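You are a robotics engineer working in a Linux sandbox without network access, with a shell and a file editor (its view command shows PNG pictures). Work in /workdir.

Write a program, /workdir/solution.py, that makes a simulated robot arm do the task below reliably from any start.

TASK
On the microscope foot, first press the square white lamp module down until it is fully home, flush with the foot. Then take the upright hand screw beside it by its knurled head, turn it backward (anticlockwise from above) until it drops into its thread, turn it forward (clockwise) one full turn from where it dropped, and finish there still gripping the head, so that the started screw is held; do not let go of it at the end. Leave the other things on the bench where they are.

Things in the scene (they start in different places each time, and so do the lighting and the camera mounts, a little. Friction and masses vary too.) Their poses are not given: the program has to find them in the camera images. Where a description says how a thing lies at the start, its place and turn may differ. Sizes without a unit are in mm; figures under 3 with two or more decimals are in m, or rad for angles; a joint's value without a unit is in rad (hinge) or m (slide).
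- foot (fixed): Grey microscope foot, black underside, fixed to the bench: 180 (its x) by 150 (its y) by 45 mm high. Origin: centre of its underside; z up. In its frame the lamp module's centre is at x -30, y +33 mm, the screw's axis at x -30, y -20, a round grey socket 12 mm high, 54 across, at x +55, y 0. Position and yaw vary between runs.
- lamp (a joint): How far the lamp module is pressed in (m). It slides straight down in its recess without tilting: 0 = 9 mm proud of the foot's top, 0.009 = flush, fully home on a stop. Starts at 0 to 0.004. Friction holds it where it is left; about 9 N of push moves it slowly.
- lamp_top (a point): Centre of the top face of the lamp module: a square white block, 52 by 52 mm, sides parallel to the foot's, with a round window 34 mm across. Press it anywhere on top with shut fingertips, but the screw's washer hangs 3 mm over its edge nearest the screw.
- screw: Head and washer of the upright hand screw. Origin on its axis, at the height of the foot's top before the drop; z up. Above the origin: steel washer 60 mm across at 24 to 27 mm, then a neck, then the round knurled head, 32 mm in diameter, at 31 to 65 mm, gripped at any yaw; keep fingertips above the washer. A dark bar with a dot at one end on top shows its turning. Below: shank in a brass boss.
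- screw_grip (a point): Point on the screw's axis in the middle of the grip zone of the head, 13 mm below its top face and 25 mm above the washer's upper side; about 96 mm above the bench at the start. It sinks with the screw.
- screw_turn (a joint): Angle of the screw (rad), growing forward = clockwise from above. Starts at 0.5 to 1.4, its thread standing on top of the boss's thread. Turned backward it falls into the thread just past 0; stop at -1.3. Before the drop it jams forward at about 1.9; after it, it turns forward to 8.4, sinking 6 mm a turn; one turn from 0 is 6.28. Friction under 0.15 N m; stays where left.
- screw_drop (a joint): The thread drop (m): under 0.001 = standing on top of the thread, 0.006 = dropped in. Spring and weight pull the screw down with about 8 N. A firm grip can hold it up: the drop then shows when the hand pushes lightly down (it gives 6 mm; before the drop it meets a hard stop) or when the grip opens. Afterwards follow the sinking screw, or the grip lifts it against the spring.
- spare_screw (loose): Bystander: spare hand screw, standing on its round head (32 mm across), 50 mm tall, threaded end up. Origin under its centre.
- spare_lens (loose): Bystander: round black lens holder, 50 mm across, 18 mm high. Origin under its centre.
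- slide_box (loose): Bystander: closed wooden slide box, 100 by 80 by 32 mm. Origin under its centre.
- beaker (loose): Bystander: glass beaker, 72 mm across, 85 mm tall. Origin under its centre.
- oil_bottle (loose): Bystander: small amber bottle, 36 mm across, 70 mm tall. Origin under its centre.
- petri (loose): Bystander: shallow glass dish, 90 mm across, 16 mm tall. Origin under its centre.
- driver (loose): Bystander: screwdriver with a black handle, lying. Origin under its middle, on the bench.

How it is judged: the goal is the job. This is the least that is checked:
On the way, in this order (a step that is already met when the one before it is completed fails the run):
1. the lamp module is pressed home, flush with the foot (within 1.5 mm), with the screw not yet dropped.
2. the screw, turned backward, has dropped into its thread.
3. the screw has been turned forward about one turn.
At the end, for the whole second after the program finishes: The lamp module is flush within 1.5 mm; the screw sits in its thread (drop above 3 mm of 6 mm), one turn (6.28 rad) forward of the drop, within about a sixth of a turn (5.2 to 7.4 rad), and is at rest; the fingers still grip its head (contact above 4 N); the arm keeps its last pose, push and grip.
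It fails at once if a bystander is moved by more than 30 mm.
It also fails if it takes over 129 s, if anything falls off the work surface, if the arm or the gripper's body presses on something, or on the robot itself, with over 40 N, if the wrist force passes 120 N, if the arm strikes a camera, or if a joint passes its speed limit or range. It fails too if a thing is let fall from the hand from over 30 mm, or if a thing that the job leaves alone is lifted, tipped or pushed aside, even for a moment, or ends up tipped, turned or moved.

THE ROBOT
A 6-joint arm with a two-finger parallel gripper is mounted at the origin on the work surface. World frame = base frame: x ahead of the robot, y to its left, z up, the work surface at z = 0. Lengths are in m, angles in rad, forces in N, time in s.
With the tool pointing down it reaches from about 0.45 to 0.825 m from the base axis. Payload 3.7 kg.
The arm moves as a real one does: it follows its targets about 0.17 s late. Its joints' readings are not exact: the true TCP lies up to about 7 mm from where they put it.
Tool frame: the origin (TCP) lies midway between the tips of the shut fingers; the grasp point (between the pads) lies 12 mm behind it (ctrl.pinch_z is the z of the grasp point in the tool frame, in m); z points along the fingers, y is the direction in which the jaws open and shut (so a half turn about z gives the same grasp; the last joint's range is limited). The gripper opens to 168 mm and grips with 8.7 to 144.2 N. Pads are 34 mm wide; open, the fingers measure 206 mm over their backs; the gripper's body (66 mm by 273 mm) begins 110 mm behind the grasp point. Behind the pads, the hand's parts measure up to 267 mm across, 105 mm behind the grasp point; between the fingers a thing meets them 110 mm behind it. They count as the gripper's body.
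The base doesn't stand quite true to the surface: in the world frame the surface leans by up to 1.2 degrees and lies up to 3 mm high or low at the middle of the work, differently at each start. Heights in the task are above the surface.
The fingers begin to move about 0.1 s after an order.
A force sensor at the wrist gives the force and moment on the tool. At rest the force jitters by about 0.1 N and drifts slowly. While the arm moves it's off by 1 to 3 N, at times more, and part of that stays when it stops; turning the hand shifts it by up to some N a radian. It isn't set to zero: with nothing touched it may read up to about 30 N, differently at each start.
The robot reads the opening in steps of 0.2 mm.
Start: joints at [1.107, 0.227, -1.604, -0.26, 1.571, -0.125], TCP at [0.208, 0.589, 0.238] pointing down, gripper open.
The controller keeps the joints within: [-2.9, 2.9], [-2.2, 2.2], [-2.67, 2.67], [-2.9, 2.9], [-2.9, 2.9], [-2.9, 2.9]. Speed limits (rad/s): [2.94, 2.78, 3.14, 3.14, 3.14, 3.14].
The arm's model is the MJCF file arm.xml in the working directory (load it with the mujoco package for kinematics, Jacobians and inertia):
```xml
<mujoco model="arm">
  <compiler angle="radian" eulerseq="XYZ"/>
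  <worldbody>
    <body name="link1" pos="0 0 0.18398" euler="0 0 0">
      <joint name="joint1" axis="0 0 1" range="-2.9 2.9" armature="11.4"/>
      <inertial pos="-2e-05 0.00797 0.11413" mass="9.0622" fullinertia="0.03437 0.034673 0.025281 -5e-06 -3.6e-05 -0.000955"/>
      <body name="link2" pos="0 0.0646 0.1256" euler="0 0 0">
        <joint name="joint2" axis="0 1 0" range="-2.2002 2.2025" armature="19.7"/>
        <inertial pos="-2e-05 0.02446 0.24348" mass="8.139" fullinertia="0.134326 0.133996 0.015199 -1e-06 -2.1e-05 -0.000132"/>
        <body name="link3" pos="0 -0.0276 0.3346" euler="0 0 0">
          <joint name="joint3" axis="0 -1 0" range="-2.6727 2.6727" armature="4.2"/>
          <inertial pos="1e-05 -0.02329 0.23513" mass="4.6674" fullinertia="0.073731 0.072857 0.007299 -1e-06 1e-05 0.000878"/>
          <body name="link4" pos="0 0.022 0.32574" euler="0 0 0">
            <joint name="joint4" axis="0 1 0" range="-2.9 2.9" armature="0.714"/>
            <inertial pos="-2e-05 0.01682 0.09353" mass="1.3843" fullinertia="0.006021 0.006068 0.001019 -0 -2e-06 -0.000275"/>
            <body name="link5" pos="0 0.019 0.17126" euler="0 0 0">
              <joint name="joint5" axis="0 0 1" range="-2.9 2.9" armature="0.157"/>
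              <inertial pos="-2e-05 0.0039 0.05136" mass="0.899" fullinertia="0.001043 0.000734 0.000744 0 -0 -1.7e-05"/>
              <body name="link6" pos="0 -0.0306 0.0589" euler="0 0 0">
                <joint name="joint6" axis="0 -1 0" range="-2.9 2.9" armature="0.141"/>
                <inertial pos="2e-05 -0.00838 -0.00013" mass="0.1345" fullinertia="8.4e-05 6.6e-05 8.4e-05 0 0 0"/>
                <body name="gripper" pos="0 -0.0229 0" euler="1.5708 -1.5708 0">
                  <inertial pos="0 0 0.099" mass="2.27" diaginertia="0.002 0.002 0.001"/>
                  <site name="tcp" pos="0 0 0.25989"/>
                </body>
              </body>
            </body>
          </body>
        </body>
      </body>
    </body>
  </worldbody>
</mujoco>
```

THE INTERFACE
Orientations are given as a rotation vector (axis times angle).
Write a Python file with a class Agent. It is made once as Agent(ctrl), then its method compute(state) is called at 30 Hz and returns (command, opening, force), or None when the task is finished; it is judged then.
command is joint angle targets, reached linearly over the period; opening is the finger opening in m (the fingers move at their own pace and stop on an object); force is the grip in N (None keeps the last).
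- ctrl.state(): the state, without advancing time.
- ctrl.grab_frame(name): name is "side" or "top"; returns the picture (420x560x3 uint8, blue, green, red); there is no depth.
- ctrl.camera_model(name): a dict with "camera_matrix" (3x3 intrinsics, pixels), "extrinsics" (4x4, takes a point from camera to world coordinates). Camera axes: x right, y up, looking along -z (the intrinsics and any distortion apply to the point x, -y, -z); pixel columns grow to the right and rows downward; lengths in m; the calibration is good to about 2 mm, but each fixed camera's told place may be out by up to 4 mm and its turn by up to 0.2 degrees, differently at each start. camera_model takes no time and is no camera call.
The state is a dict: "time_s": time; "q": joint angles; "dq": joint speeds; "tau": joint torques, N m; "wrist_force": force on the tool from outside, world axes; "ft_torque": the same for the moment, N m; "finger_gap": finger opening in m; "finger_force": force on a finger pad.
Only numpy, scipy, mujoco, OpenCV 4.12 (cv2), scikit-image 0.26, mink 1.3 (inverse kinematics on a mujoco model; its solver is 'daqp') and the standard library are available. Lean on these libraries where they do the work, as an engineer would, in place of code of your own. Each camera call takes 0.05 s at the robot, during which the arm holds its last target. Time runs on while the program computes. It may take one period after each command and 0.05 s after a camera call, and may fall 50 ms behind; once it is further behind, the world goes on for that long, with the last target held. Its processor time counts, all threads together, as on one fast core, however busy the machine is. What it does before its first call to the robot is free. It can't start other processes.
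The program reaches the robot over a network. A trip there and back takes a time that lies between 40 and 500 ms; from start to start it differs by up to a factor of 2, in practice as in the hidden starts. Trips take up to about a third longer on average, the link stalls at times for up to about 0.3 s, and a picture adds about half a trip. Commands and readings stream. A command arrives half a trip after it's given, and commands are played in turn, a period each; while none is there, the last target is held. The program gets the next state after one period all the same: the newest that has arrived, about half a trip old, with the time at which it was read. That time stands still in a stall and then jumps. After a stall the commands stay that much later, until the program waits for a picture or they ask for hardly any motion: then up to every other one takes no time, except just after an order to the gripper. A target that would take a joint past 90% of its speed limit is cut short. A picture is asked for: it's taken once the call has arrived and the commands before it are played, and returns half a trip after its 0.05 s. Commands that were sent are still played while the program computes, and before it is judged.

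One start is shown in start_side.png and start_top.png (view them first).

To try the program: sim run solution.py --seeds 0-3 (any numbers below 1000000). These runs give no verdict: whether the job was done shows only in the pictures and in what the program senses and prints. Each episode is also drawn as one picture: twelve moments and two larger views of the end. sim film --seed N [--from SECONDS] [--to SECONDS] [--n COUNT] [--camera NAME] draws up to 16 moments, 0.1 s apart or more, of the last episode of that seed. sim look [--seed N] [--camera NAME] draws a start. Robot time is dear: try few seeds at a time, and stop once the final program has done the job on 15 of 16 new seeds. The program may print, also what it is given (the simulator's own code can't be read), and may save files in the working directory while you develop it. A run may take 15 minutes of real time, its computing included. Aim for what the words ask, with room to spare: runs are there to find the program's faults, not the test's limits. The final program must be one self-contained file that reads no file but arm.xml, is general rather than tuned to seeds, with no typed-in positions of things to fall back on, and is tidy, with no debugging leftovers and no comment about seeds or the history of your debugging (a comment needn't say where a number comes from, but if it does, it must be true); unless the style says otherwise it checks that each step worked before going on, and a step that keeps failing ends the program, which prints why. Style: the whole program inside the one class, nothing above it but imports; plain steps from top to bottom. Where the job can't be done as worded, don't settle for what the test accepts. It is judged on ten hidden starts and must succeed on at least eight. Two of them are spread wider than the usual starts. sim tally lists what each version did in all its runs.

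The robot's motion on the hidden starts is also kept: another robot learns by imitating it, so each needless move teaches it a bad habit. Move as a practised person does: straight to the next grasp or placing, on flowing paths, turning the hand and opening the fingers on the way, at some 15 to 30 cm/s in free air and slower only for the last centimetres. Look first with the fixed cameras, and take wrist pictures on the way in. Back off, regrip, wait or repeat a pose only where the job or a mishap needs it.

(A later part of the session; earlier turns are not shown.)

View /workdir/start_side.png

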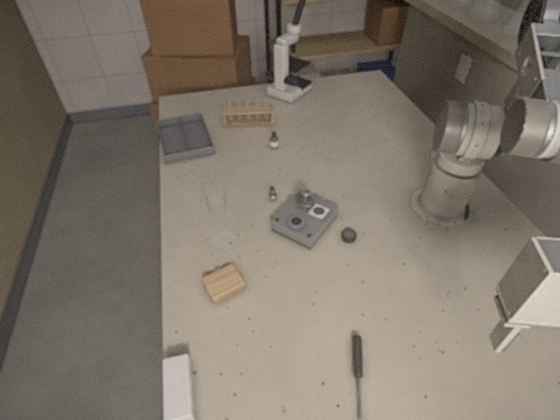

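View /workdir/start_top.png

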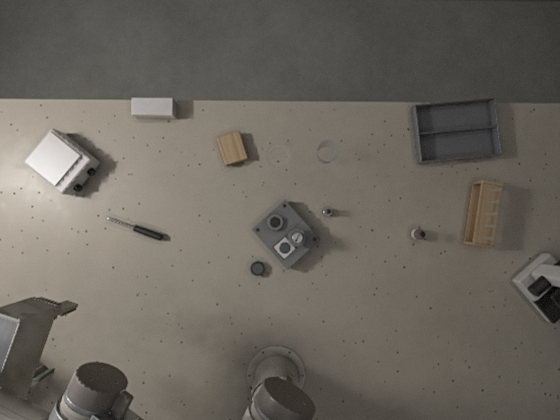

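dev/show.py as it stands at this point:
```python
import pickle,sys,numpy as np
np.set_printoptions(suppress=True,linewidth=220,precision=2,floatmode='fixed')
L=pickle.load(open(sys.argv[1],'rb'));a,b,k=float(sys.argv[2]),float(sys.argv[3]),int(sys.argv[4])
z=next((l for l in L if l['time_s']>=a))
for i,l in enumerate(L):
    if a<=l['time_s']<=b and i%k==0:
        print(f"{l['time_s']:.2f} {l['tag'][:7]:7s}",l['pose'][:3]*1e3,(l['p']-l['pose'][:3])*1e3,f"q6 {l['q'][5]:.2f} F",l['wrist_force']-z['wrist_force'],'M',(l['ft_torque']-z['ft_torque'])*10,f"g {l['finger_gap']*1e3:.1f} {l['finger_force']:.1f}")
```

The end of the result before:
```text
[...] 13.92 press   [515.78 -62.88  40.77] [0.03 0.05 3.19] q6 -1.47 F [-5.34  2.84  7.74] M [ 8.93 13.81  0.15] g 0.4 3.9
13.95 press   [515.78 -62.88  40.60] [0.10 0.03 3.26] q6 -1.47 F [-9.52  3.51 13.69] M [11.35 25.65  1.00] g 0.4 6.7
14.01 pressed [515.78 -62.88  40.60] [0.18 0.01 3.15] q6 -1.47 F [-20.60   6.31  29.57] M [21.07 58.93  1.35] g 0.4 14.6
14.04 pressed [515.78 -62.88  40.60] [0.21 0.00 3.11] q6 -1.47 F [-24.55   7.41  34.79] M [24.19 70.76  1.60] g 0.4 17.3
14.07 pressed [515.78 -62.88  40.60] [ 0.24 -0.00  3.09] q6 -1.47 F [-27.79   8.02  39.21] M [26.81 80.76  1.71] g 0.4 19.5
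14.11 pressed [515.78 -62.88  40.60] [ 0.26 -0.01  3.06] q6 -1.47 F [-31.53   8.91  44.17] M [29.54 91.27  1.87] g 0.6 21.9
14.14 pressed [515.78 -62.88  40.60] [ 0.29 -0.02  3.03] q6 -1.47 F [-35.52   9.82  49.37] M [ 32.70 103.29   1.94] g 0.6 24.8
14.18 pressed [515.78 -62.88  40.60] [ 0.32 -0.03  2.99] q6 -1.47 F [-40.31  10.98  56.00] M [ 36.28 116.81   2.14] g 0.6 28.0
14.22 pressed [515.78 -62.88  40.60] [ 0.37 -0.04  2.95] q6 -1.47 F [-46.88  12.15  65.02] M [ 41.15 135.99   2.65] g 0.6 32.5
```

```bash
cd /workdir; python - <<'E'
s=open('dev/e1.py').read()
a=s.index("        while self.state['wrist_force'][2]-f0[2]<25");b=s.index("        self.tag='pressed'")
s=s[:a]+'''        touch=None
        while self.state['wrist_force'][2]-f0[2]<20 and self.pose[2]>L[2]-.022:
            z=self.tcp(self.state['q'])[0][2]
            if touch is None and self.state['wrist_force'][2]-f0[2]>2.5: touch=z
            floor=z-.0045 if touch is None else min(touch-.0045,z-.001)
            yield self.send(self.pose-[0,0,np.clip((self.pose[2]-floor)*.3,0,.01/30),0])
'''+s[b:]
open('dev/e1.py','w').write(s)
E
sim run dev/e1.py --seeds 0; python dev/show.py dev/e1.pkl 8.5 60 5
```

```text
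seed 0: ran (44.34 s, 0.22 s of it while the program computed)
  peaks (forces smoothed over 0.04 s; joint_speed as a share of its limit): {'wrist_N': 66.5, 'joint_speed': 0.57}
  printed:
    [ 5.28210024e-01 -1.12975644e-01  5.98809248e-04  5.90607989e+00] 1.3199999999999994
    z 0.043687410655873504 [ 0.51578369 -0.06287987  0.05459881]
seed 0 drawn, picture: /workdir/pics/film_18_0.png
1 run
8.57 settle  [515.78 -62.88  66.60] [ 0.10 -0.02  0.19] q6 -1.47 F [-0.19  0.00  0.11] M [ 0.06  0.00 -0.12] g 0.4 0.0
8.75 settle  [515.78 -62.88  66.60] [ 0.06 -0.01  0.12] q6 -1.47 F [-0.19 -0.08 -0.14] M [-0.06  0.06  0.00] g 0.4 0.0
8.90 press   [515.78 -62.88  65.27] [0.01 0.00 1.35] q6 -1.47 F [-0.35 -0.07 -0.17] M [-0.04  0.07  0.04] g 0.4 0.0
9.07 press   [515.78 -62.88  63.60] [0.01 0.00 3.01] q6 -1.47 F [-0.15 -0.08  0.06] M [ 0.06 -0.06  0.02] g 0.4 0.0
9.24 press   [515.78 -62.88  62.39] [0.01 0.00 4.22] q6 -1.47 F [-0.33 -0.09 -0.01] M [ 0.05 -0.04 -0.03] g 0.4 0.0
9.38 press   [515.78 -62.88  62.00] [ 0.17 -0.04  4.25] q6 -1.47 F [0.13 0.05 0.17] M [ 0.17 -0.23 -0.03] g 0.4 0.0
9.55 press   [515.78 -62.88  60.69] [-0.06  0.02  3.69] q6 -1.47 F [ 0.01 -0.13 -0.46] M [-0.08  0.01 -0.04] g 0.4 0.0
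9.73 press   [515.78 -62.88  59.02] [-0.14  0.04  3.63] q6 -1.47 F [-0.14 -0.29 -0.50] M [ 0.01 -0.02 -0.07] g 0.4 0.0
9.91 press   [515.78 -62.88  57.95] [-0.02  0.01  4.23] q6 -1.47 F [-0.25 -0.38 -0.08] M [-0.08  0.01 -0.03] g 0.4 0.0
10.08 press   [515.78 -62.88  57.40] [ 0.14 -0.04  4.09] q6 -1.47 F [-0.01  0.17 -0.05] M [ 0.02 -0.02 -0.07] g 0.4 0.0
10.22 press   [515.78 -62.88  56.14] [ 0.03 -0.00  3.97] q6 -1.47 F [-0.38 -0.11 -0.25] M [-0.03 -0.10 -0.08] g 0.4 0.0
10.41 press   [515.78 -62.88  54.53] [-0.13  0.04  3.70] q6 -1.47 F [-0.43  0.10 -0.17] M [-0.00 -0.10 -0.02] g 0.4 0.0
10.57 press   [515.78 -62.88  53.52] [-0.01  0.01  4.22] q6 -1.47 F [-0.25 -0.12 -0.19] M [ 0.03 -0.07 -0.06] g 0.4 0.0
10.75 press   [515.78 -62.88  52.85] [ 0.11 -0.03  4.01] q6 -1.47 F [-0.42 -0.08  0.17] M [ 0.05 -0.00 -0.01] g 0.4 0.0
10.90 press   [515.78 -62.88  51.57] [ 0.01 -0.00  3.84] q6 -1.47 F [0.13 0.05 0.04] M [ 0.05  0.04 -0.09] g 0.4 0.0
11.08 press   [515.78 -62.88  50.07] [-0.11  0.03  3.68] q6 -1.47 F [-0.12 -0.29 -0.83] M [-0.11 -0.01 -0.10] g 0.4 0.0
11.25 press   [515.78 -62.88  49.04] [ 0.02 -0.00  4.17] q6 -1.47 F [-0.29 -0.14 -0.45] M [ 0.06 -0.07 -0.07] g 0.4 0.0
11.37 press   [515.78 -62.88  48.39] [ 0.12 -0.03  4.27] q6 -1.47 F [-0.68 -0.16 -0.28] M [ 0.05  0.11 -0.03] g 0.4 0.0
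11.57 press   [515.78 -62.88  47.12] [0.00 0.00 3.78] q6 -1.47 F [-0.23  0.21 -0.32] M [ 0.04 -0.07 -0.09] g 0.4 0.0
11.75 press   [515.78 -62.88  46.26] [ 0.05 -0.00  3.28] q6 -1.47 F [-3.54  0.90  5.84] M [ 4.57 10.70  0.18] g 0.4 3.1
11.88 press   [515.78 -62.88  46.12] [0.05 0.00 2.78] q6 -1.47 F [-3.81  1.37  5.51] M [ 5.23 11.02  0.08] g 0.4 3.0
12.08 press   [515.78 -62.88  46.09] [0.05 0.01 1.78] q6 -1.47 F [-4.26  2.04  5.95] M [ 6.79 12.77  0.05] g 0.4 3.1
12.22 press   [515.78 -62.88  46.00] [0.03 0.02 0.82] q6 -1.47 F [-3.61  2.26  5.73] M [ 7.04 10.19  0.10] g 0.4 3.1
12.42 press   [515.78 -62.88  45.42] [0.03 0.02 0.79] q6 -1.47 F [-3.90  2.64  5.42] M [ 7.60 10.24  0.04] g 0.4 3.0
12.54 press   [515.78 -62.88  45.21] [0.03 0.02 0.95] q6 -1.47 F [-3.79  2.55  5.60] M [ 7.78 10.71  0.16] g 0.4 2.9
12.74 press   [515.78 -62.88  45.16] [0.04 0.03 0.97] q6 -1.47 F [-4.13  2.71  5.94] M [ 8.11 11.69  0.04] g 0.4 3.0
12.91 press   [515.78 -62.88  44.89] [0.03 0.03 0.80] q6 -1.47 F [-3.89  2.40  5.73] M [ 7.79 11.26 -0.01] g 0.4 3.0
13.06 press   [515.78 -62.88  44.49] [0.03 0.03 0.86] q6 -1.47 F [-3.43  2.41  5.64] M [ 7.82 10.29  0.09] g 0.4 3.0
13.23 press   [515.78 -62.88  44.30] [0.03 0.04 0.95] q6 -1.47 F [-3.64  2.44  5.71] M [ 7.47 10.92  0.05] g 0.4 2.9
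13.41 press   [515.78 -62.88  44.16] [0.03 0.04 0.92] q6 -1.47 F [-4.09  2.31  5.78] M [ 7.82 11.70  0.06] g 0.4 3.0
13.56 press   [515.78 -62.88  43.89] [0.02 0.04 0.83] q6 -1.47 F [-4.10  2.53  5.93] M [ 8.05 11.19  0.11] g 0.4 3.0
13.75 press   [515.78 -62.88  43.54] [0.03 0.04 0.87] q6 -1.47 F [-4.05  2.38  5.76] M [ 7.63 10.97  0.07] g 0.4 3.0
13.90 press   [515.78 -62.88  43.35] [0.02 0.05 0.93] q6 -1.47 F [-4.04  2.44  5.90] M [ 7.91 11.14  0.06] g 0.4 3.0
14.07 press   [515.78 -62.88  43.16] [0.02 0.05 0.89] q6 -1.47 F [-3.98  2.72  5.84] M [ 8.22 11.41  0.05] g 0.4 3.0
14.25 press   [515.78 -62.88  42.93] [0.10 0.03 0.91] q6 -1.47 F [-10.84   3.96  15.77] M [13.51 30.81  0.91] g 0.4 7.9
14.42 pressed [515.78 -62.88  42.86] [0.14 0.02 0.94] q6 -1.47 F [-15.22   5.26  21.76] M [17.11 44.11  1.16] g 0.4 10.9
14.58 pressed [515.78 -62.88  42.86] [0.17 0.01 0.91] q6 -1.47 F [-19.29   6.10  26.87] M [20.39 56.03  1.32] g 0.4 13.7
14.75 pressed [515.78 -62.88  42.86] [0.22 0.00 0.84] q6 -1.47 F [-26.39   7.35  36.57] M [25.80 76.44  1.59] g 0.4 18.4
14.88 pressed [515.78 -62.88  42.86] [ 0.23 -0.00  0.83] q6 -1.47 F [-28.32   7.88  38.99] M [27.36 82.02  1.71] g 0.4 19.7
15.07 pressed [515.78 -62.88  42.86] [ 0.24 -0.00  0.83] q6 -1.47 F [-28.34   7.93  39.29] M [27.57 82.57  1.71] g 0.4 19.8
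15.25 pressed [515.78 -62.88  42.86] [ 0.23 -0.01  0.83] q6 -1.47 F [-28.36   8.04  39.43] M [27.44 82.58  1.60] g 0.4 19.8
15.40 hop     [515.78 -62.88  47.23] [ 0.24 -0.00 -3.55] q6 -1.47 F [-28.41   7.96  39.21] M [27.45 82.64  1.57] g 0.4 19.8
15.57 hop     [515.78 -62.88  83.37] [  0.24  -0.00 -39.68] q6 -1.47 F [-28.44   7.88  39.57] M [27.44 82.66  1.76] g 0.4 19.8
15.72 hop     [515.78 -62.88 123.50] [  0.24  -0.00 -79.81] q6 -1.47 F [-28.48   7.83  39.27] M [27.58 82.64  1.70] g 0.4 19.8
15.91 hop     [513.72 -69.06 132.74] [  1.78   6.28 -88.72] q6 -1.47 F [ 1.90 -0.22  0.71] M [-1.11 -3.36 -0.16] g 0.4 0.3
16.07 hop     [ 498.44 -108.43  131.94] [ 12.92  46.73 -71.77] q6 -1.47 F [ 0.29 -0.30 -3.08] M [ 0.03 -0.13 -0.19] g 0.4 0.0
16.24 spin    [ 492.95 -120.52  131.69] [ 22.72  57.63 -26.82] q6 -1.47 F [ 0.96 -0.89  0.54] M [-0.10 -0.25 -0.18] g 0.4 0.0
16.40 spin    [ 492.95 -120.52  131.69] [24.81 56.43 -0.06] q6 -1.47 F [-0.08  1.24  3.26] M [ 2.20 -1.02  0.05] g 1.5 0.0
16.55 spin    [ 492.95 -120.52  131.69] [16.24 39.33 -0.75] q6 -1.51 F [ 0.04  2.37 -0.82] M [ 2.50 -1.13  0.02] g 21.2 0.0
16.74 spin    [ 492.95 -120.52  131.69] [ 1.13  3.59 -1.88] q6 -1.57 F [-1.44 -2.66 -0.42] M [-3.62  1.44 -0.25] g 51.0 0.0
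16.91 spin    [ 492.95 -120.52  131.69] [-0.27 -0.07 -0.91] q6 -1.59 F [ 0.37 -0.33 -0.23] M [-0.24 -0.18 -0.02] g 68.9 0.0
17.08 spin    [ 492.95 -120.52  131.69] [-0.10  0.76 -0.68] q6 -1.59 F [ 0.12 -0.02  0.14] M [ 0.28 -0.04 -0.01] g 70.1 0.0
17.24 spin    [ 492.95 -120.52  131.69] [ 0.08  0.69 -0.24] q6 -1.59 F [-0.01 -0.02 -0.16] M [ 0.03 -0.11 -0.04] g 70.1 0.0
17.42 spin    [ 492.95 -120.52  131.69] [ 0.13  0.67 -0.08] q6 -1.60 F [-0.32 -0.18 -1.05] M [ 0.06 -0.07 -0.24] g 70.1 0.0
17.56 spin    [ 492.95 -120.52  131.69] [ 0.08  0.43 -0.05] q6 -1.67 F [-0.68  0.71 -1.81] M [ 0.10 -0.07 -0.12] g 70.1 0.0
17.75 spin    [ 492.95 -120.52  131.69] [ 0.07  0.40 -0.06] q6 -1.89 F [-0.53  0.04 -0.58] M [ 0.92 -0.41 -0.23] g 70.1 0.0
17.88 spin    [ 492.95 -120.52  131.69] [ 0.07  0.40 -0.05] q6 -2.09 F [ 0.23  0.69 -1.07] M [ 1.24 -0.52 -0.00] g 70.1 0.0
18.07 spin    [ 492.95 -120.52  131.69] [ 0.08  0.40 -0.05] q6 -2.40 F [-0.49  0.89 -0.24] M [ 2.12 -0.50  0.42] g 70.1 0.0
18.23 spin    [ 492.95 -120.52  131.69] [ 0.08  0.40 -0.05] q6 -2.55 F [-1.14 -1.10 -0.71] M [ 2.50 -0.22  0.71] g 70.1 0.0
18.39 spin    [ 492.95 -120.52  131.69] [ 0.07  0.38 -0.06] q6 -2.59 F [-0.47 -0.34 -0.06] M [ 2.60 -0.26  0.52] g 70.1 0.0
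18.56 spin    [ 492.95 -120.52  131.69] [ 0.02  0.16 -0.05] q6 -2.60 F [-0.84 -0.31  0.09] M [ 2.59 -0.19  0.60] g 70.1 0.0
18.72 spin    [ 492.95 -120.52  131.69] [-0.01  0.04 -0.03] q6 -2.60 F [-0.57 -0.20 -0.16] M [ 2.61 -0.15  0.40] g 70.1 0.0
18.92 spin    [ 492.95 -120.52  131.69] [ 0.01 -0.00  0.04] q6 -2.60 F [-0.62 -0.11 -0.41] M [ 2.59 -0.18  0.66] g 70.1 0.0
19.06 spin    [ 492.95 -120.52  131.69] [ 0.01 -0.01  0.04] q6 -2.60 F [-0.74 -0.31 -0.14] M [ 2.50 -0.26  0.48] g 70.1 0.0
19.22 spin    [ 492.95 -120.52  131.69] [ 0.04 -0.03  0.07] q6 -2.58 F [-0.81  0.38  0.17] M [ 2.59 -0.31  0.70] g 70.1 0.0
19.41 spin    [ 492.95 -120.52  131.69] [ 0.04 -0.02  0.07] q6 -2.47 F [-0.61 -0.14 -0.92] M [ 2.38 -0.42  0.47] g 70.1 0.0
19.58 spin    [ 492.95 -120.52  131.69] [ 0.04 -0.02  0.07] q6 -2.29 F [ 0.20  0.22 -0.79] M [ 1.98 -0.51  0.27] g 70.1 0.0
19.74 spin    [ 492.95 -120.52  131.69] [ 0.04 -0.02  0.06] q6 -2.08 F [-1.26 -0.09 -0.33] M [ 1.35 -0.52  0.16] g 70.1 0.0
19.90 spin    [ 492.95 -120.52  131.69] [ 0.04 -0.02  0.07] q6 -1.84 F [-1.67 -0.63 -0.21] M [ 0.68 -0.48  0.04] g 70.1 0.0
20.07 spin    [ 492.95 -120.52  131.69] [ 0.04 -0.02  0.07] q6 -1.55 F [ 0.51 -0.11 -1.61] M [ 0.03 -0.11 -0.04] g 70.1 0.0
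20.25 spin    [ 492.95 -120.52  131.69] [ 0.04 -0.02  0.07] q6 -1.23 F [-0.23 -0.10 -0.53] M [-0.56  0.48  0.13] g 70.1 0.0
20.41 spin    [ 492.95 -120.52  131.69] [ 0.04 -0.02  0.07] q6 -0.95 F [ 0.06  0.51 -0.54] M [-1.00  1.18  0.58] g 70.1 0.0
20.57 spin    [ 492.95 -120.52  131.69] [ 0.04 -0.02  0.07] q6 -0.67 F [ 0.44 -0.35 -0.31] M [-1.09  2.04  0.84] g 70.1 0.0
20.75 spin    [ 492.95 -120.52  131.69] [ 0.04 -0.02  0.06] q6 -0.41 F [-0.86 -0.49 -1.21] M [-1.11  2.68  1.18] g 70.1 0.0
20.91 spin    [ 492.95 -120.52  131.69] [ 0.04 -0.02  0.07] q6 -0.23 F [ 0.24 -0.82 -1.32] M [-0.99  3.11  1.54] g 70.1 0.0
21.06 spin    [ 492.95 -120.52  131.69] [ 0.04 -0.02  0.07] q6 -0.10 F [ 0.02 -1.17 -0.46] M [-0.92  3.42  1.65] g 70.1 0.0
21.23 spin    [ 492.95 -120.52  131.69] [ 0.04 -0.02  0.07] q6 -0.02 F [ 0.91 -0.64 -0.14] M [-0.68  3.57  1.89] g 70.1 0.0
21.38 spin    [ 492.95 -120.52  131.69] [ 0.04 -0.02  0.06] q6 -0.00 F [ 0.07 -0.26 -0.29] M [-0.58  3.55  2.08] g 70.1 0.0
21.57 spin    [ 492.95 -120.52  131.69] [ 0.04 -0.02  0.07] q6 -0.00 F [ 0.36 -0.14 -0.33] M [-0.64  3.59  1.94] g 70.1 0.0
21.73 spin    [ 492.95 -120.52  131.69] [ 0.04 -0.02  0.06] q6 -0.00 F [ 0.32 -0.18 -0.56] M [-0.55  3.59  2.10] g 70.1 0.0
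21.91 spin    [ 492.95 -120.52  131.69] [ 0.04 -0.02  0.07] q6 -0.00 F [ 0.32 -0.23 -0.37] M [-0.59  3.61  2.04] g 70.1 0.0
22.06 spin    [ 492.95 -120.52  131.69] [0.06 0.01 0.07] q6 0.00 F [ 0.28 -0.18 -0.21] M [-0.57  3.55  2.03] g 70.1 0.0
22.15 spin    [ 492.95 -120.52  131.69] [0.06 0.01 0.07] q6 0.01 F [ 0.14 -0.28 -0.78] M [-0.67  3.56  2.09] g 70.1 0.0
22.41 spin    [ 492.95 -120.52  131.69] [0.06 0.01 0.06] q6 0.16 F [ 0.24 -0.63 -0.60] M [-0.47  3.80  2.31] g 70.1 0.0
22.55 spin    [ 492.95 -120.52  131.69] [0.06 0.01 0.07] q6 0.27 F [ 0.01 -0.94 -1.02] M [-0.31  4.24  2.22] g 70.1 0.0
22.71 spin    [ 492.95 -120.52  131.69] [0.06 0.01 0.06] q6 0.37 F [ 0.78 -0.57 -0.10] M [-0.09  4.20  2.71] g 70.1 0.0
22.89 spin    [ 492.95 -120.52  131.69] [0.06 0.01 0.07] q6 0.61 F [ 0.88  0.40 -0.41] M [0.63 4.56 2.97] g 70.1 0.0
23.07 spin    [ 492.95 -120.52  131.69] [0.06 0.01 0.07] q6 0.89 F [-1.10 -0.81  1.19] M [1.14 4.74 3.26] g 70.1 0.0
23.24 spin    [ 492.95 -120.52  131.69] [0.06 0.01 0.06] q6 1.20 F [-0.92 -1.13 -0.00] M [1.98 4.62 3.47] g 70.1 0.0
23.39 spin    [ 492.95 -120.52  131.69] [0.06 0.01 0.06] q6 1.46 F [-0.31 -0.64 -0.25] M [2.62 4.52 3.44] g 70.1 0.0
23.56 spin    [ 492.95 -120.52  131.69] [0.06 0.01 0.07] q6 1.75 F [ 0.79 -0.58 -0.56] M [3.39 3.94 3.34] g 70.1 0.0
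23.75 spin    [ 492.95 -120.52  131.69] [0.06 0.01 0.07] q6 2.06 F [-1.31 -0.20 -0.07] M [3.91 3.46 3.04] g 70.1 0.0
23.91 spin    [ 492.95 -120.52  131.69] [0.06 0.01 0.07] q6 2.27 F [-0.12 -1.18 -0.44] M [4.06 2.85 2.71] g 70.1 0.0
24.06 spin    [ 492.95 -120.52  131.69] [0.06 0.01 0.07] q6 2.43 F [-1.11 -0.39 -1.35] M [4.03 2.51 2.47] g 70.1 0.0
24.06 spin    [ 492.95 -120.52  131.69] [0.06 0.01 0.07] q6 2.43 F [-1.11 -0.39 -1.35] M [4.03 2.51 2.47] g 70.1 0.0
24.40 spin    [ 492.95 -120.52  131.69] [0.06 0.01 0.07] q6 2.59 F [-0.71 -0.82 -0.27] M [3.95 2.03 2.23] g 70.1 0.0
24.58 spin    [ 492.95 -120.52  131.69] [0.06 0.01 0.07] q6 2.60 F [-0.69 -0.58 -0.15] M [4.15 2.10 2.29] g 70.1 0.0
24.75 spin    [ 492.95 -120.52  131.69] [0.06 0.01 0.06] q6 2.60 F [-1.03 -0.54 -0.19] M [4.10 2.11 2.29] g 70.1 0.0
24.91 spin    [ 492.95 -120.52  131.69] [-0.03  0.05 -0.02] q6 2.60 F [-1.16 -0.46 -0.14] M [4.17 2.10 2.30] g 70.1 0.0
25.08 spin    [ 492.95 -120.52  131.69] [-0.03  0.05 -0.02] q6 2.59 F [-0.88 -0.17 -0.89] M [4.10 2.09 2.27] g 70.1 0.0
25.21 spin    [ 492.95 -120.52  131.69] [-0.03  0.05 -0.02] q6 2.56 F [-0.50 -0.83  0.03] M [4.12 2.22 2.27] g 70.1 0.0
25.41 spin    [ 492.95 -120.52  131.69] [-0.02  0.05 -0.02] q6 2.47 F [-0.72  0.18 -0.48] M [4.08 2.33 2.51] g 70.1 0.0
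25.57 spin    [ 492.95 -120.52  131.69] [-0.03  0.05 -0.02] q6 2.35 F [-0.03 -1.22 -1.17] M [4.00 2.69 2.68] g 70.1 0.0
25.74 spin    [ 492.95 -120.52  131.69] [-0.03  0.05 -0.02] q6 2.17 F [-1.04 -0.36  0.38] M [3.94 3.22 3.03] g 70.1 0.0
25.92 spin    [ 492.95 -120.52  131.69] [-0.03  0.05 -0.02] q6 1.95 F [-0.31 -0.69 -0.58] M [3.68 3.62 3.13] g 70.1 0.0
26.07 spin    [ 492.95 -120.52  131.69] [-0.03  0.04 -0.02] q6 1.74 F [-0.88 -1.58  0.63] M [3.27 3.94 3.34] g 70.1 0.0
26.25 spin    [ 492.95 -120.52  131.69] [-0.03  0.05 -0.02] q6 1.46 F [-0.45 -1.55  0.24] M [2.61 4.48 3.34] g 70.1 0.0
26.40 spin    [ 492.95 -120.52  131.69] [-0.03  0.05 -0.02] q6 1.21 F [ 0.73 -2.28 -0.14] M [2.06 4.84 3.38] g 70.1 0.0
26.57 spin    [ 492.95 -120.52  131.69] [-0.03  0.05 -0.02] q6 0.91 F [ 0.19 -1.41 -0.41] M [1.26 4.77 3.15] g 70.1 0.0
26.71 spin    [ 492.95 -120.52  131.69] [-0.03  0.05 -0.02] q6 0.67 F [-0.34 -0.76 -0.65] M [0.74 4.64 3.09] g 70.1 0.0
26.89 spin    [ 492.95 -120.52  131.69] [-0.02  0.05 -0.02] q6 0.34 F [ 0.07  0.60 -0.97] M [0.08 4.31 2.59] g 70.1 0.0
26.92 spin    [ 492.95 -120.52  131.69] [-0.03  0.05 -0.02] q6 0.30 F [ 0.14  0.01 -0.92] M [-0.27  4.21  2.51] g 70.1 0.0
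27.25 spin    [ 492.95 -120.52  131.69] [-0.03  0.05 -0.02] q6 -0.26 F [ 0.29 -1.23 -1.27] M [-0.98  2.92  2.05] g 70.1 0.0
27.38 spin    [ 492.95 -120.52  131.69] [-0.03  0.05 -0.02] q6 -0.36 F [ 0.47 -0.24 -0.69] M [-1.01  2.58  1.18] g 70.1 0.0
27.57 spin    [ 492.95 -120.52  131.69] [-0.03  0.05 -0.02] q6 -0.57 F [ 0.23  0.10 -0.39] M [-1.14  2.17  1.02] g 70.1 0.0
27.73 spin    [ 492.95 -120.52  131.69] [-0.03  0.05 -0.02] q6 -0.80 F [ 0.07 -0.39 -0.67] M [-1.06  1.62  0.69] g 70.1 0.0
27.92 spin    [ 492.95 -120.52  131.69] [-0.03  0.05 -0.02] q6 -1.05 F [ 0.80 -1.08 -0.77] M [-0.84  1.04  0.46] g 70.1 0.0
28.07 spin    [ 492.95 -120.52  131.69] [-0.03  0.05 -0.02] q6 -1.22 F [ 0.33 -0.11  0.26] M [-0.60  0.45  0.23] g 70.1 0.0
28.23 spin    [ 492.95 -120.52  131.69] [-0.03  0.05 -0.02] q6 -1.38 F [-0.53  0.13 -0.86] M [-0.46  0.31  0.10] g 70.1 0.0
28.41 spin    [ 492.95 -120.52  131.69] [-0.03  0.05 -0.02] q6 -1.50 F [-0.44 -0.48  0.02] M [-0.16  0.01  0.08] g 70.1 0.0
28.42 spin    [ 492.95 -120.52  131.69] [-0.03  0.05 -0.02] q6 -1.50 F [-1.01 -0.00  0.31] M [-0.09  0.05  0.01] g 70.1 0.0
28.72 spin    [ 492.95 -120.52  131.69] [-0.03  0.05 -0.02] q6 -1.58 F [ 0.28  0.51 -0.31] M [ 0.14 -0.24 -0.08] g 70.1 0.0
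28.89 down    [ 492.95 -120.52  129.10] [-0.03  0.05  2.57] q6 -1.59 F [ 0.15  0.34 -0.29] M [ 0.14  0.00 -0.03] g 70.1 0.0
29.07 down    [ 492.95 -120.52  120.23] [-0.03  0.05 11.44] q6 -1.59 F [-0.13  0.12 -0.24] M [ 0.23 -0.12 -0.14] g 70.1 0.0
29.24 down    [ 492.95 -120.52  107.98] [-0.03  0.05 23.69] q6 -1.59 F [-0.10  0.35 -0.30] M [ 0.17 -0.03 -0.07] g 70.1 0.0
29.40 down    [ 492.95 -120.52   95.42] [ 0.46 -0.15 36.00] q6 -1.59 F [-0.29  0.01  0.52] M [ 0.16 -0.18 -0.04] g 70.1 0.0
29.57 down    [ 492.95 -120.52   85.63] [ 0.42 -0.14 38.81] q6 -1.59 F [-0.79  0.17 -0.12] M [ 0.15  0.07 -0.10] g 70.1 0.0
29.74 down    [ 492.95 -120.52   81.69] [-0.05  0.06 30.78] q6 -1.59 F [ 0.37  0.65 -0.20] M [ 0.13 -0.03 -0.07] g 70.1 0.0
29.90 down    [ 492.95 -120.52   81.69] [-0.22  0.13 18.62] q6 -1.59 F [ 0.30  0.40 -1.44] M [ 0.06 -0.04 -0.13] g 70.1 0.0
30.07 down    [ 492.95 -120.52   81.69] [-0.38  0.20  6.99] q6 -1.59 F [ 0.10 -0.17 -0.46] M [ 0.01 -0.02 -0.07] g 70.1 0.0
30.15 down    [ 492.95 -120.52   81.69] [-0.43  0.21  3.51] q6 -1.59 F [-0.56 -0.07 -0.26] M [ 0.17 -0.23 -0.01] g 70.1 0.0
30.38 down    [ 492.95 -120.52   81.69] [-0.00  0.04  0.26] q6 -1.59 F [ 0.21  0.20 -0.46] M [ 0.06 -0.16 -0.02] g 70.1 0.0
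30.58 close   [ 492.95 -120.52   81.69] [ 0.25 -0.06  0.44] q6 -1.59 F [ 0.03 -0.13 -0.44] M [-0.01 -0.21 -0.13] g 70.1 0.0
30.75 close   [ 492.95 -120.52   81.69] [ 0.20 -0.05  0.40] q6 -1.59 F [ 0.05  0.08 -0.03] M [ 0.14 -0.09 -0.10] g 70.1 0.0
30.91 close   [ 492.95 -120.52   81.69] [ 0.11 -0.01  0.19] q6 -1.59 F [-0.11 -0.09  0.04] M [ 0.01 -0.11 -0.05] g 70.1 0.0
31.06 close   [ 492.95 -120.52   81.69] [0.04 0.02 0.05] q6 -1.59 F [ 0.06 -0.15 -0.01] M [ 0.01 -0.18  0.00] g 69.9 0.0
31.23 close   [ 492.95 -120.52   81.69] [0.03 0.03 0.02] q6 -1.59 F [ 0.43  0.19 -0.09] M [ 0.02 -0.23 -0.01] g 48.1 0.0
31.42 close   [ 492.95 -120.52   81.69] [-0.36  0.24 -0.31] q6 -1.59 F [-15.29   8.38  17.40] M [23.90 45.35 -1.06] g 36.7 8.8
31.58 close   [ 492.95 -120.52   81.69] [-0.35  0.23 -0.30] q6 -1.59 F [-15.65   8.52  17.69] M [23.93 46.13 -1.05] g 36.5 8.9
31.73 close   [ 492.95 -120.52   81.69] [-0.35  0.23 -0.30] q6 -1.59 F [-15.63   8.31  17.63] M [23.99 46.02 -1.12] g 36.5 8.9
31.82 close   [ 492.95 -120.52   81.69] [-0.35  0.23 -0.30] q6 -1.59 F [-15.47   8.45  17.95] M [23.95 46.10 -0.98] g 36.5 8.9
32.08 close   [ 492.95 -120.52   81.69] [-0.35  0.23 -0.30] q6 -1.59 F [-15.52   8.50  17.91] M [23.98 46.04 -1.11] g 36.5 8.9
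32.22 close   [ 492.95 -120.52   81.69] [-0.35  0.24 -0.30] q6 -1.59 F [-15.47   8.44  17.80] M [23.98 46.03 -1.16] g 36.5 8.9
32.41 close   [ 492.95 -120.52   81.69] [-0.35  0.23 -0.30] q6 -1.59 F [-15.71   8.69  17.98] M [24.02 46.10 -1.11] g 36.5 8.9
32.56 close   [ 492.95 -120.52   81.69] [-0.35  0.23 -0.30] q6 -1.59 F [-15.50   8.50  17.79] M [23.93 46.02 -1.17] g 36.5 8.9
32.73 close   [ 492.95 -120.52   81.69] [-0.35  0.23 -0.30] q6 -1.59 F [-15.61   8.45  17.97] M [24.04 46.09 -0.96] g 36.5 8.9
32.91 close   [ 492.95 -120.52   81.69] [-0.35  0.23 -0.30] q6 -1.59 F [-15.64   8.48  17.72] M [23.84 45.98 -1.12] g 36.5 8.9
33.07 firm    [ 492.95 -120.52   81.69] [-0.35  0.23 -0.29] q6 -1.59 F [-15.56   8.53  17.77] M [24.10 46.18 -1.12] g 36.5 8.9
33.23 firm    [ 492.95 -120.52   81.69] [-0.35  0.23 -0.30] q6 -1.59 F [-15.52   8.49  17.86] M [24.07 46.03 -1.17] g 36.5 8.9
33.40 firm    [ 492.95 -120.52   81.69] [-0.35  0.23 -0.30] q6 -1.59 F [-15.55   8.59  17.72] M [24.06 46.17 -1.08] g 36.5 8.9
33.58 firm    [ 492.95 -120.52   81.69] [-0.95  0.76 -0.79] q6 -1.59 F [-34.39  18.45  37.86] M [ 50.66 101.18  -2.46] g 32.0 25.7
33.73 firm    [ 492.95 -120.52   81.69] [-0.97  0.79 -0.82] q6 -1.59 F [-33.87  18.09  37.04] M [50.35 99.21 -2.67] g 32.0 25.8
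33.87 firm    [ 492.95 -120.52   81.69] [-0.97  0.80 -0.82] q6 -1.59 F [-33.96  18.06  36.74] M [50.47 99.25 -2.82] g 32.0 25.8
34.06 firm    [ 492.95 -120.52   81.69] [-0.97  0.79 -0.82] q6 -1.59 F [-33.53  18.04  36.83] M [50.39 99.19 -2.77] g 32.0 25.8
34.24 firm    [ 492.95 -120.52   81.69] [-0.97  0.79 -0.82] q6 -1.59 F [-33.66  18.06  36.89] M [50.33 99.12 -2.71] g 32.0 25.8
34.40 wig     [ 493.45 -120.52   81.69] [-1.47  0.79 -0.82] q6 -1.59 F [-33.61  18.03  36.62] M [50.42 99.21 -2.75] g 32.0 25.8
34.58 wig     [ 493.95 -120.52   81.69] [-1.97  0.79 -0.82] q6 -1.59 F [-33.63  17.78  36.70] M [50.45 99.26 -2.74] g 32.0 25.8
34.74 wig     [ 493.95 -120.52   81.69] [-1.98  0.79 -0.82] q6 -1.59 F [-33.75  18.19  36.96] M [50.39 99.20 -2.83] g 32.0 25.8
34.91 wig     [ 493.95 -120.52   81.69] [-1.97  0.79 -0.82] q6 -1.59 F [-33.69  18.03  36.84] M [50.45 99.11 -2.72] g 32.0 25.8
35.06 wig     [ 493.95 -120.52   81.69] [-1.88  0.84 -0.86] q6 -1.59 F [-35.25  18.36  39.15] M [ 51.76 103.70  -2.89] g 32.0 25.9
35.24 wig     [ 493.75 -120.52   81.69] [-1.55  0.88 -0.92] q6 -1.59 F [-36.93  18.61  40.89] M [ 52.67 108.74  -2.80] g 32.0 25.9
35.41 wig     [ 492.39 -120.52   81.69] [-0.19  0.88 -0.92] q6 -1.59 F [-37.02  18.83  40.81] M [ 52.54 108.64  -2.85] g 32.0 25.9
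35.54 wig     [ 491.95 -120.52   81.69] [ 0.24  0.88 -0.92] q6 -1.59 F [-36.91  18.70  40.57] M [ 52.46 108.74  -2.77] g 32.0 25.9
35.75 wig     [ 491.95 -120.52   81.69] [ 0.25  0.88 -0.92] q6 -1.59 F [-36.97  18.62  40.37] M [ 52.46 108.71  -2.84] g 32.0 25.9
35.91 wig     [ 491.95 -120.52   81.69] [-0.03  0.98 -0.92] q6 -1.59 F [-32.31  16.08  37.36] M [45.67 94.60 -2.71] g 32.0 25.7
36.08 wig     [ 491.95 -120.52   81.69] [-0.49  1.00 -0.68] q6 -1.59 F [-24.10  12.03  29.43] M [33.10 69.23 -2.48] g 32.0 25.2
36.23 wig     [ 492.31 -120.52   81.69] [-0.86  0.90 -0.59] q6 -1.59 F [-24.97  11.81  29.91] M [32.19 71.59 -1.47] g 31.8 25.1
36.41 wig     [ 492.93 -120.52   81.69] [-1.48  0.90 -0.59] q6 -1.59 F [-24.96  11.88  29.95] M [32.08 71.70 -1.55] g 31.8 25.1
36.52 wig     [ 492.95 -120.52   81.69] [-1.51  0.90 -0.59] q6 -1.59 F [-24.91  11.74  30.15] M [32.01 71.65 -1.45] g 31.8 25.1
36.73 wig     [ 492.95 -120.52   81.69] [-1.51  0.90 -0.59] q6 -1.59 F [-24.87  11.65  30.04] M [32.07 71.77 -1.56] g 31.8 25.1
36.88 wig     [ 492.95 -120.52   81.69] [-1.48  0.89 -0.59] q6 -1.59 F [-25.72  11.83  30.49] M [32.92 73.38 -1.60] g 32.0 25.2
37.07 wig     [ 492.95 -120.50   81.69] [-1.31  0.80 -0.65] q6 -1.59 F [-28.79  14.06  33.94] M [38.75 84.35 -1.84] g 32.0 25.4
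37.24 wig     [ 492.95 -119.88   81.69] [-1.31  0.18 -0.65] q6 -1.59 F [-29.11  14.11  33.49] M [38.83 84.54 -1.68] g 32.0 25.4
37.38 wig     [ 492.95 -119.52   81.69] [-1.31 -0.18 -0.64] q6 -1.59 F [-28.77  14.02  33.76] M [38.73 84.55 -1.75] g 32.0 25.4
37.56 wig     [ 492.95 -119.52   81.69] [-1.31 -0.18 -0.64] q6 -1.59 F [-28.96  14.19  33.71] M [38.80 84.55 -1.70] g 32.0 25.4
37.74 wig     [ 492.95 -119.52   81.69] [-1.30 -0.12 -0.65] q6 -1.59 F [-29.07  13.09  33.15] M [36.43 84.00 -1.60] g 32.0 25.3
37.87 wig     [ 492.95 -119.52   81.69] [-1.31 -0.04 -0.65] q6 -1.59 F [-28.47  12.00  31.85] M [33.09 81.97 -1.59] g 32.0 25.3
38.07 wig     [ 492.95 -119.96   81.69] [-1.32  0.41 -0.65] q6 -1.59 F [-28.17  11.79  31.64] M [32.19 81.32 -1.49] g 32.0 25.3
38.23 wig     [ 492.95 -121.32   81.69] [-1.32  1.77 -0.65] q6 -1.59 F [-28.10  11.60  31.70] M [32.11 81.29 -1.54] g 32.0 25.3
38.36 wig     [ 492.95 -121.52   81.69] [-1.32  1.98 -0.65] q6 -1.59 F [-28.08  11.57  31.72] M [32.15 81.24 -1.53] g 32.0 25.3
38.57 wig     [ 492.95 -121.52   81.69] [-1.32  1.98 -0.65] q6 -1.59 F [-27.87  11.73  31.84] M [32.17 81.24 -1.53] g 32.0 25.3
38.73 wig     [ 492.95 -121.52   81.69] [-1.29  1.69 -0.63] q6 -1.59 F [-29.59  15.74  34.75] M [43.29 86.95 -2.02] g 32.0 25.4
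38.90 wig     [ 492.95 -121.52   81.69] [-1.18  1.59 -0.66] q6 -1.59 F [-31.96  17.64  37.61] M [49.41 94.38 -1.97] g 32.0 25.6
39.06 wig     [ 492.95 -121.02   81.69] [-1.18  1.09 -0.66] q6 -1.59 F [-31.99  17.73  37.32] M [49.58 94.38 -2.08] g 32.0 25.6
39.24 wig     [ 492.95 -120.52   81.69] [-1.18  0.59 -0.66] q6 -1.59 F [-31.96  17.74  37.47] M [49.34 94.42 -2.03] g 32.0 25.6
39.41 wig     [ 492.95 -120.52   81.69] [-1.18  0.59 -0.66] q6 -1.59 F [-32.01  17.80  37.16] M [49.50 94.43 -2.05] g 32.0 25.6
39.58 wig     [ 492.95 -120.52   81.69] [-1.18  0.59 -0.66] q6 -1.59 F [-31.82  17.93  37.06] M [49.49 94.35 -2.14] g 32.0 25.6
39.73 wig     [ 492.95 -120.52   81.69] [-1.18  0.60 -0.66] q6 -1.59 F [-31.86  17.53  37.08] M [48.74 94.18 -2.09] g 32.0 25.6
39.89 wig     [ 492.95 -120.52   81.79] [-1.17  0.66 -0.77] q6 -1.59 F [-32.10  16.76  36.72] M [46.62 94.06 -1.94] g 32.0 25.6
40.04 wig     [ 492.95 -120.52   82.47] [-1.17  0.66 -1.44] q6 -1.59 F [-32.02  16.82  36.78] M [46.53 94.13 -1.89] g 32.0 25.6
40.25 wig     [ 492.95 -120.52   82.69] [-1.17  0.66 -1.66] q6 -1.59 F [-31.94  16.73  36.55] M [46.47 94.11 -1.95] g 32.0 25.6
40.41 wig     [ 492.95 -120.52   82.69] [-1.19  0.68 -1.68] q6 -1.59 F [-31.78  16.96  37.53] M [46.69 92.87 -1.77] g 32.0 25.5
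40.55 wig     [ 492.95 -120.52   82.69] [-1.35  0.73 -1.66] q6 -1.59 F [-28.05  14.95  34.04] M [41.01 82.42 -1.78] g 32.0 25.3
40.75 wig     [ 492.95 -120.52   82.69] [-1.52  0.78 -1.49] q6 -1.59 F [-23.99  11.80  26.83] M [32.19 69.30 -1.52] g 31.8 25.1
40.91 wig     [ 492.95 -120.52   81.98] [-1.53  0.78 -0.78] q6 -1.59 F [-24.05  12.01  26.78] M [32.21 69.17 -1.55] g 31.8 25.1
41.07 wig     [ 492.95 -120.52   80.74] [-1.52  0.78  0.46] q6 -1.59 F [-23.89  11.92  26.94] M [32.13 69.17 -1.52] g 31.8 25.1
41.19 wig     [ 492.95 -120.52   80.69] [-1.53  0.78  0.51] q6 -1.59 F [-24.02  11.96  26.81] M [32.17 69.09 -1.50] g 31.8 25.1
41.40 wig     [ 492.95 -120.52   80.69] [-1.48  0.76  0.52] q6 -1.59 F [-25.06  12.14  27.04] M [33.28 72.08 -1.58] g 32.0 25.1
41.56 wig     [ 492.95 -120.52   80.69] [-0.92  0.60  0.26] q6 -1.59 F [-37.19  20.37  45.11] M [ 56.10 109.24  -2.18] g 32.0 25.9
41.74 wig     [ 492.95 -120.52   80.72] [-0.71  0.65  0.10] q6 -1.59 F [-40.39  21.34  48.45] M [ 58.52 119.23  -2.21] g 32.2 26.1
41.91 wig     [ 492.95 -120.52   81.34] [-0.71  0.66 -0.53] q6 -1.59 F [-40.35  21.34  48.28] M [ 58.53 119.23  -2.10] g 32.2 26.1
42.07 wig     [ 492.95 -120.52   81.69] [-0.71  0.66 -0.88] q6 -1.59 F [-40.28  21.60  48.45] M [ 58.53 119.19  -2.11] g 32.2 26.1
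42.22 wig     [ 492.95 -120.52   81.69] [-0.71  0.66 -0.88] q6 -1.59 F [-40.48  21.49  48.23] M [ 58.60 119.20  -2.12] g 32.2 26.1
42.36 wig     [ 492.95 -120.52   81.69] [-0.71  0.66 -0.88] q6 -1.59 F [-40.38  21.04  48.19] M [ 58.66 119.20  -2.09] g 32.2 26.1
42.58 wig     [ 492.95 -120.52   81.69] [-0.98  0.75 -0.81] q6 -1.59 F [-35.43  18.03  41.98] M [ 49.54 103.96  -1.78] g 32.0 25.8
```

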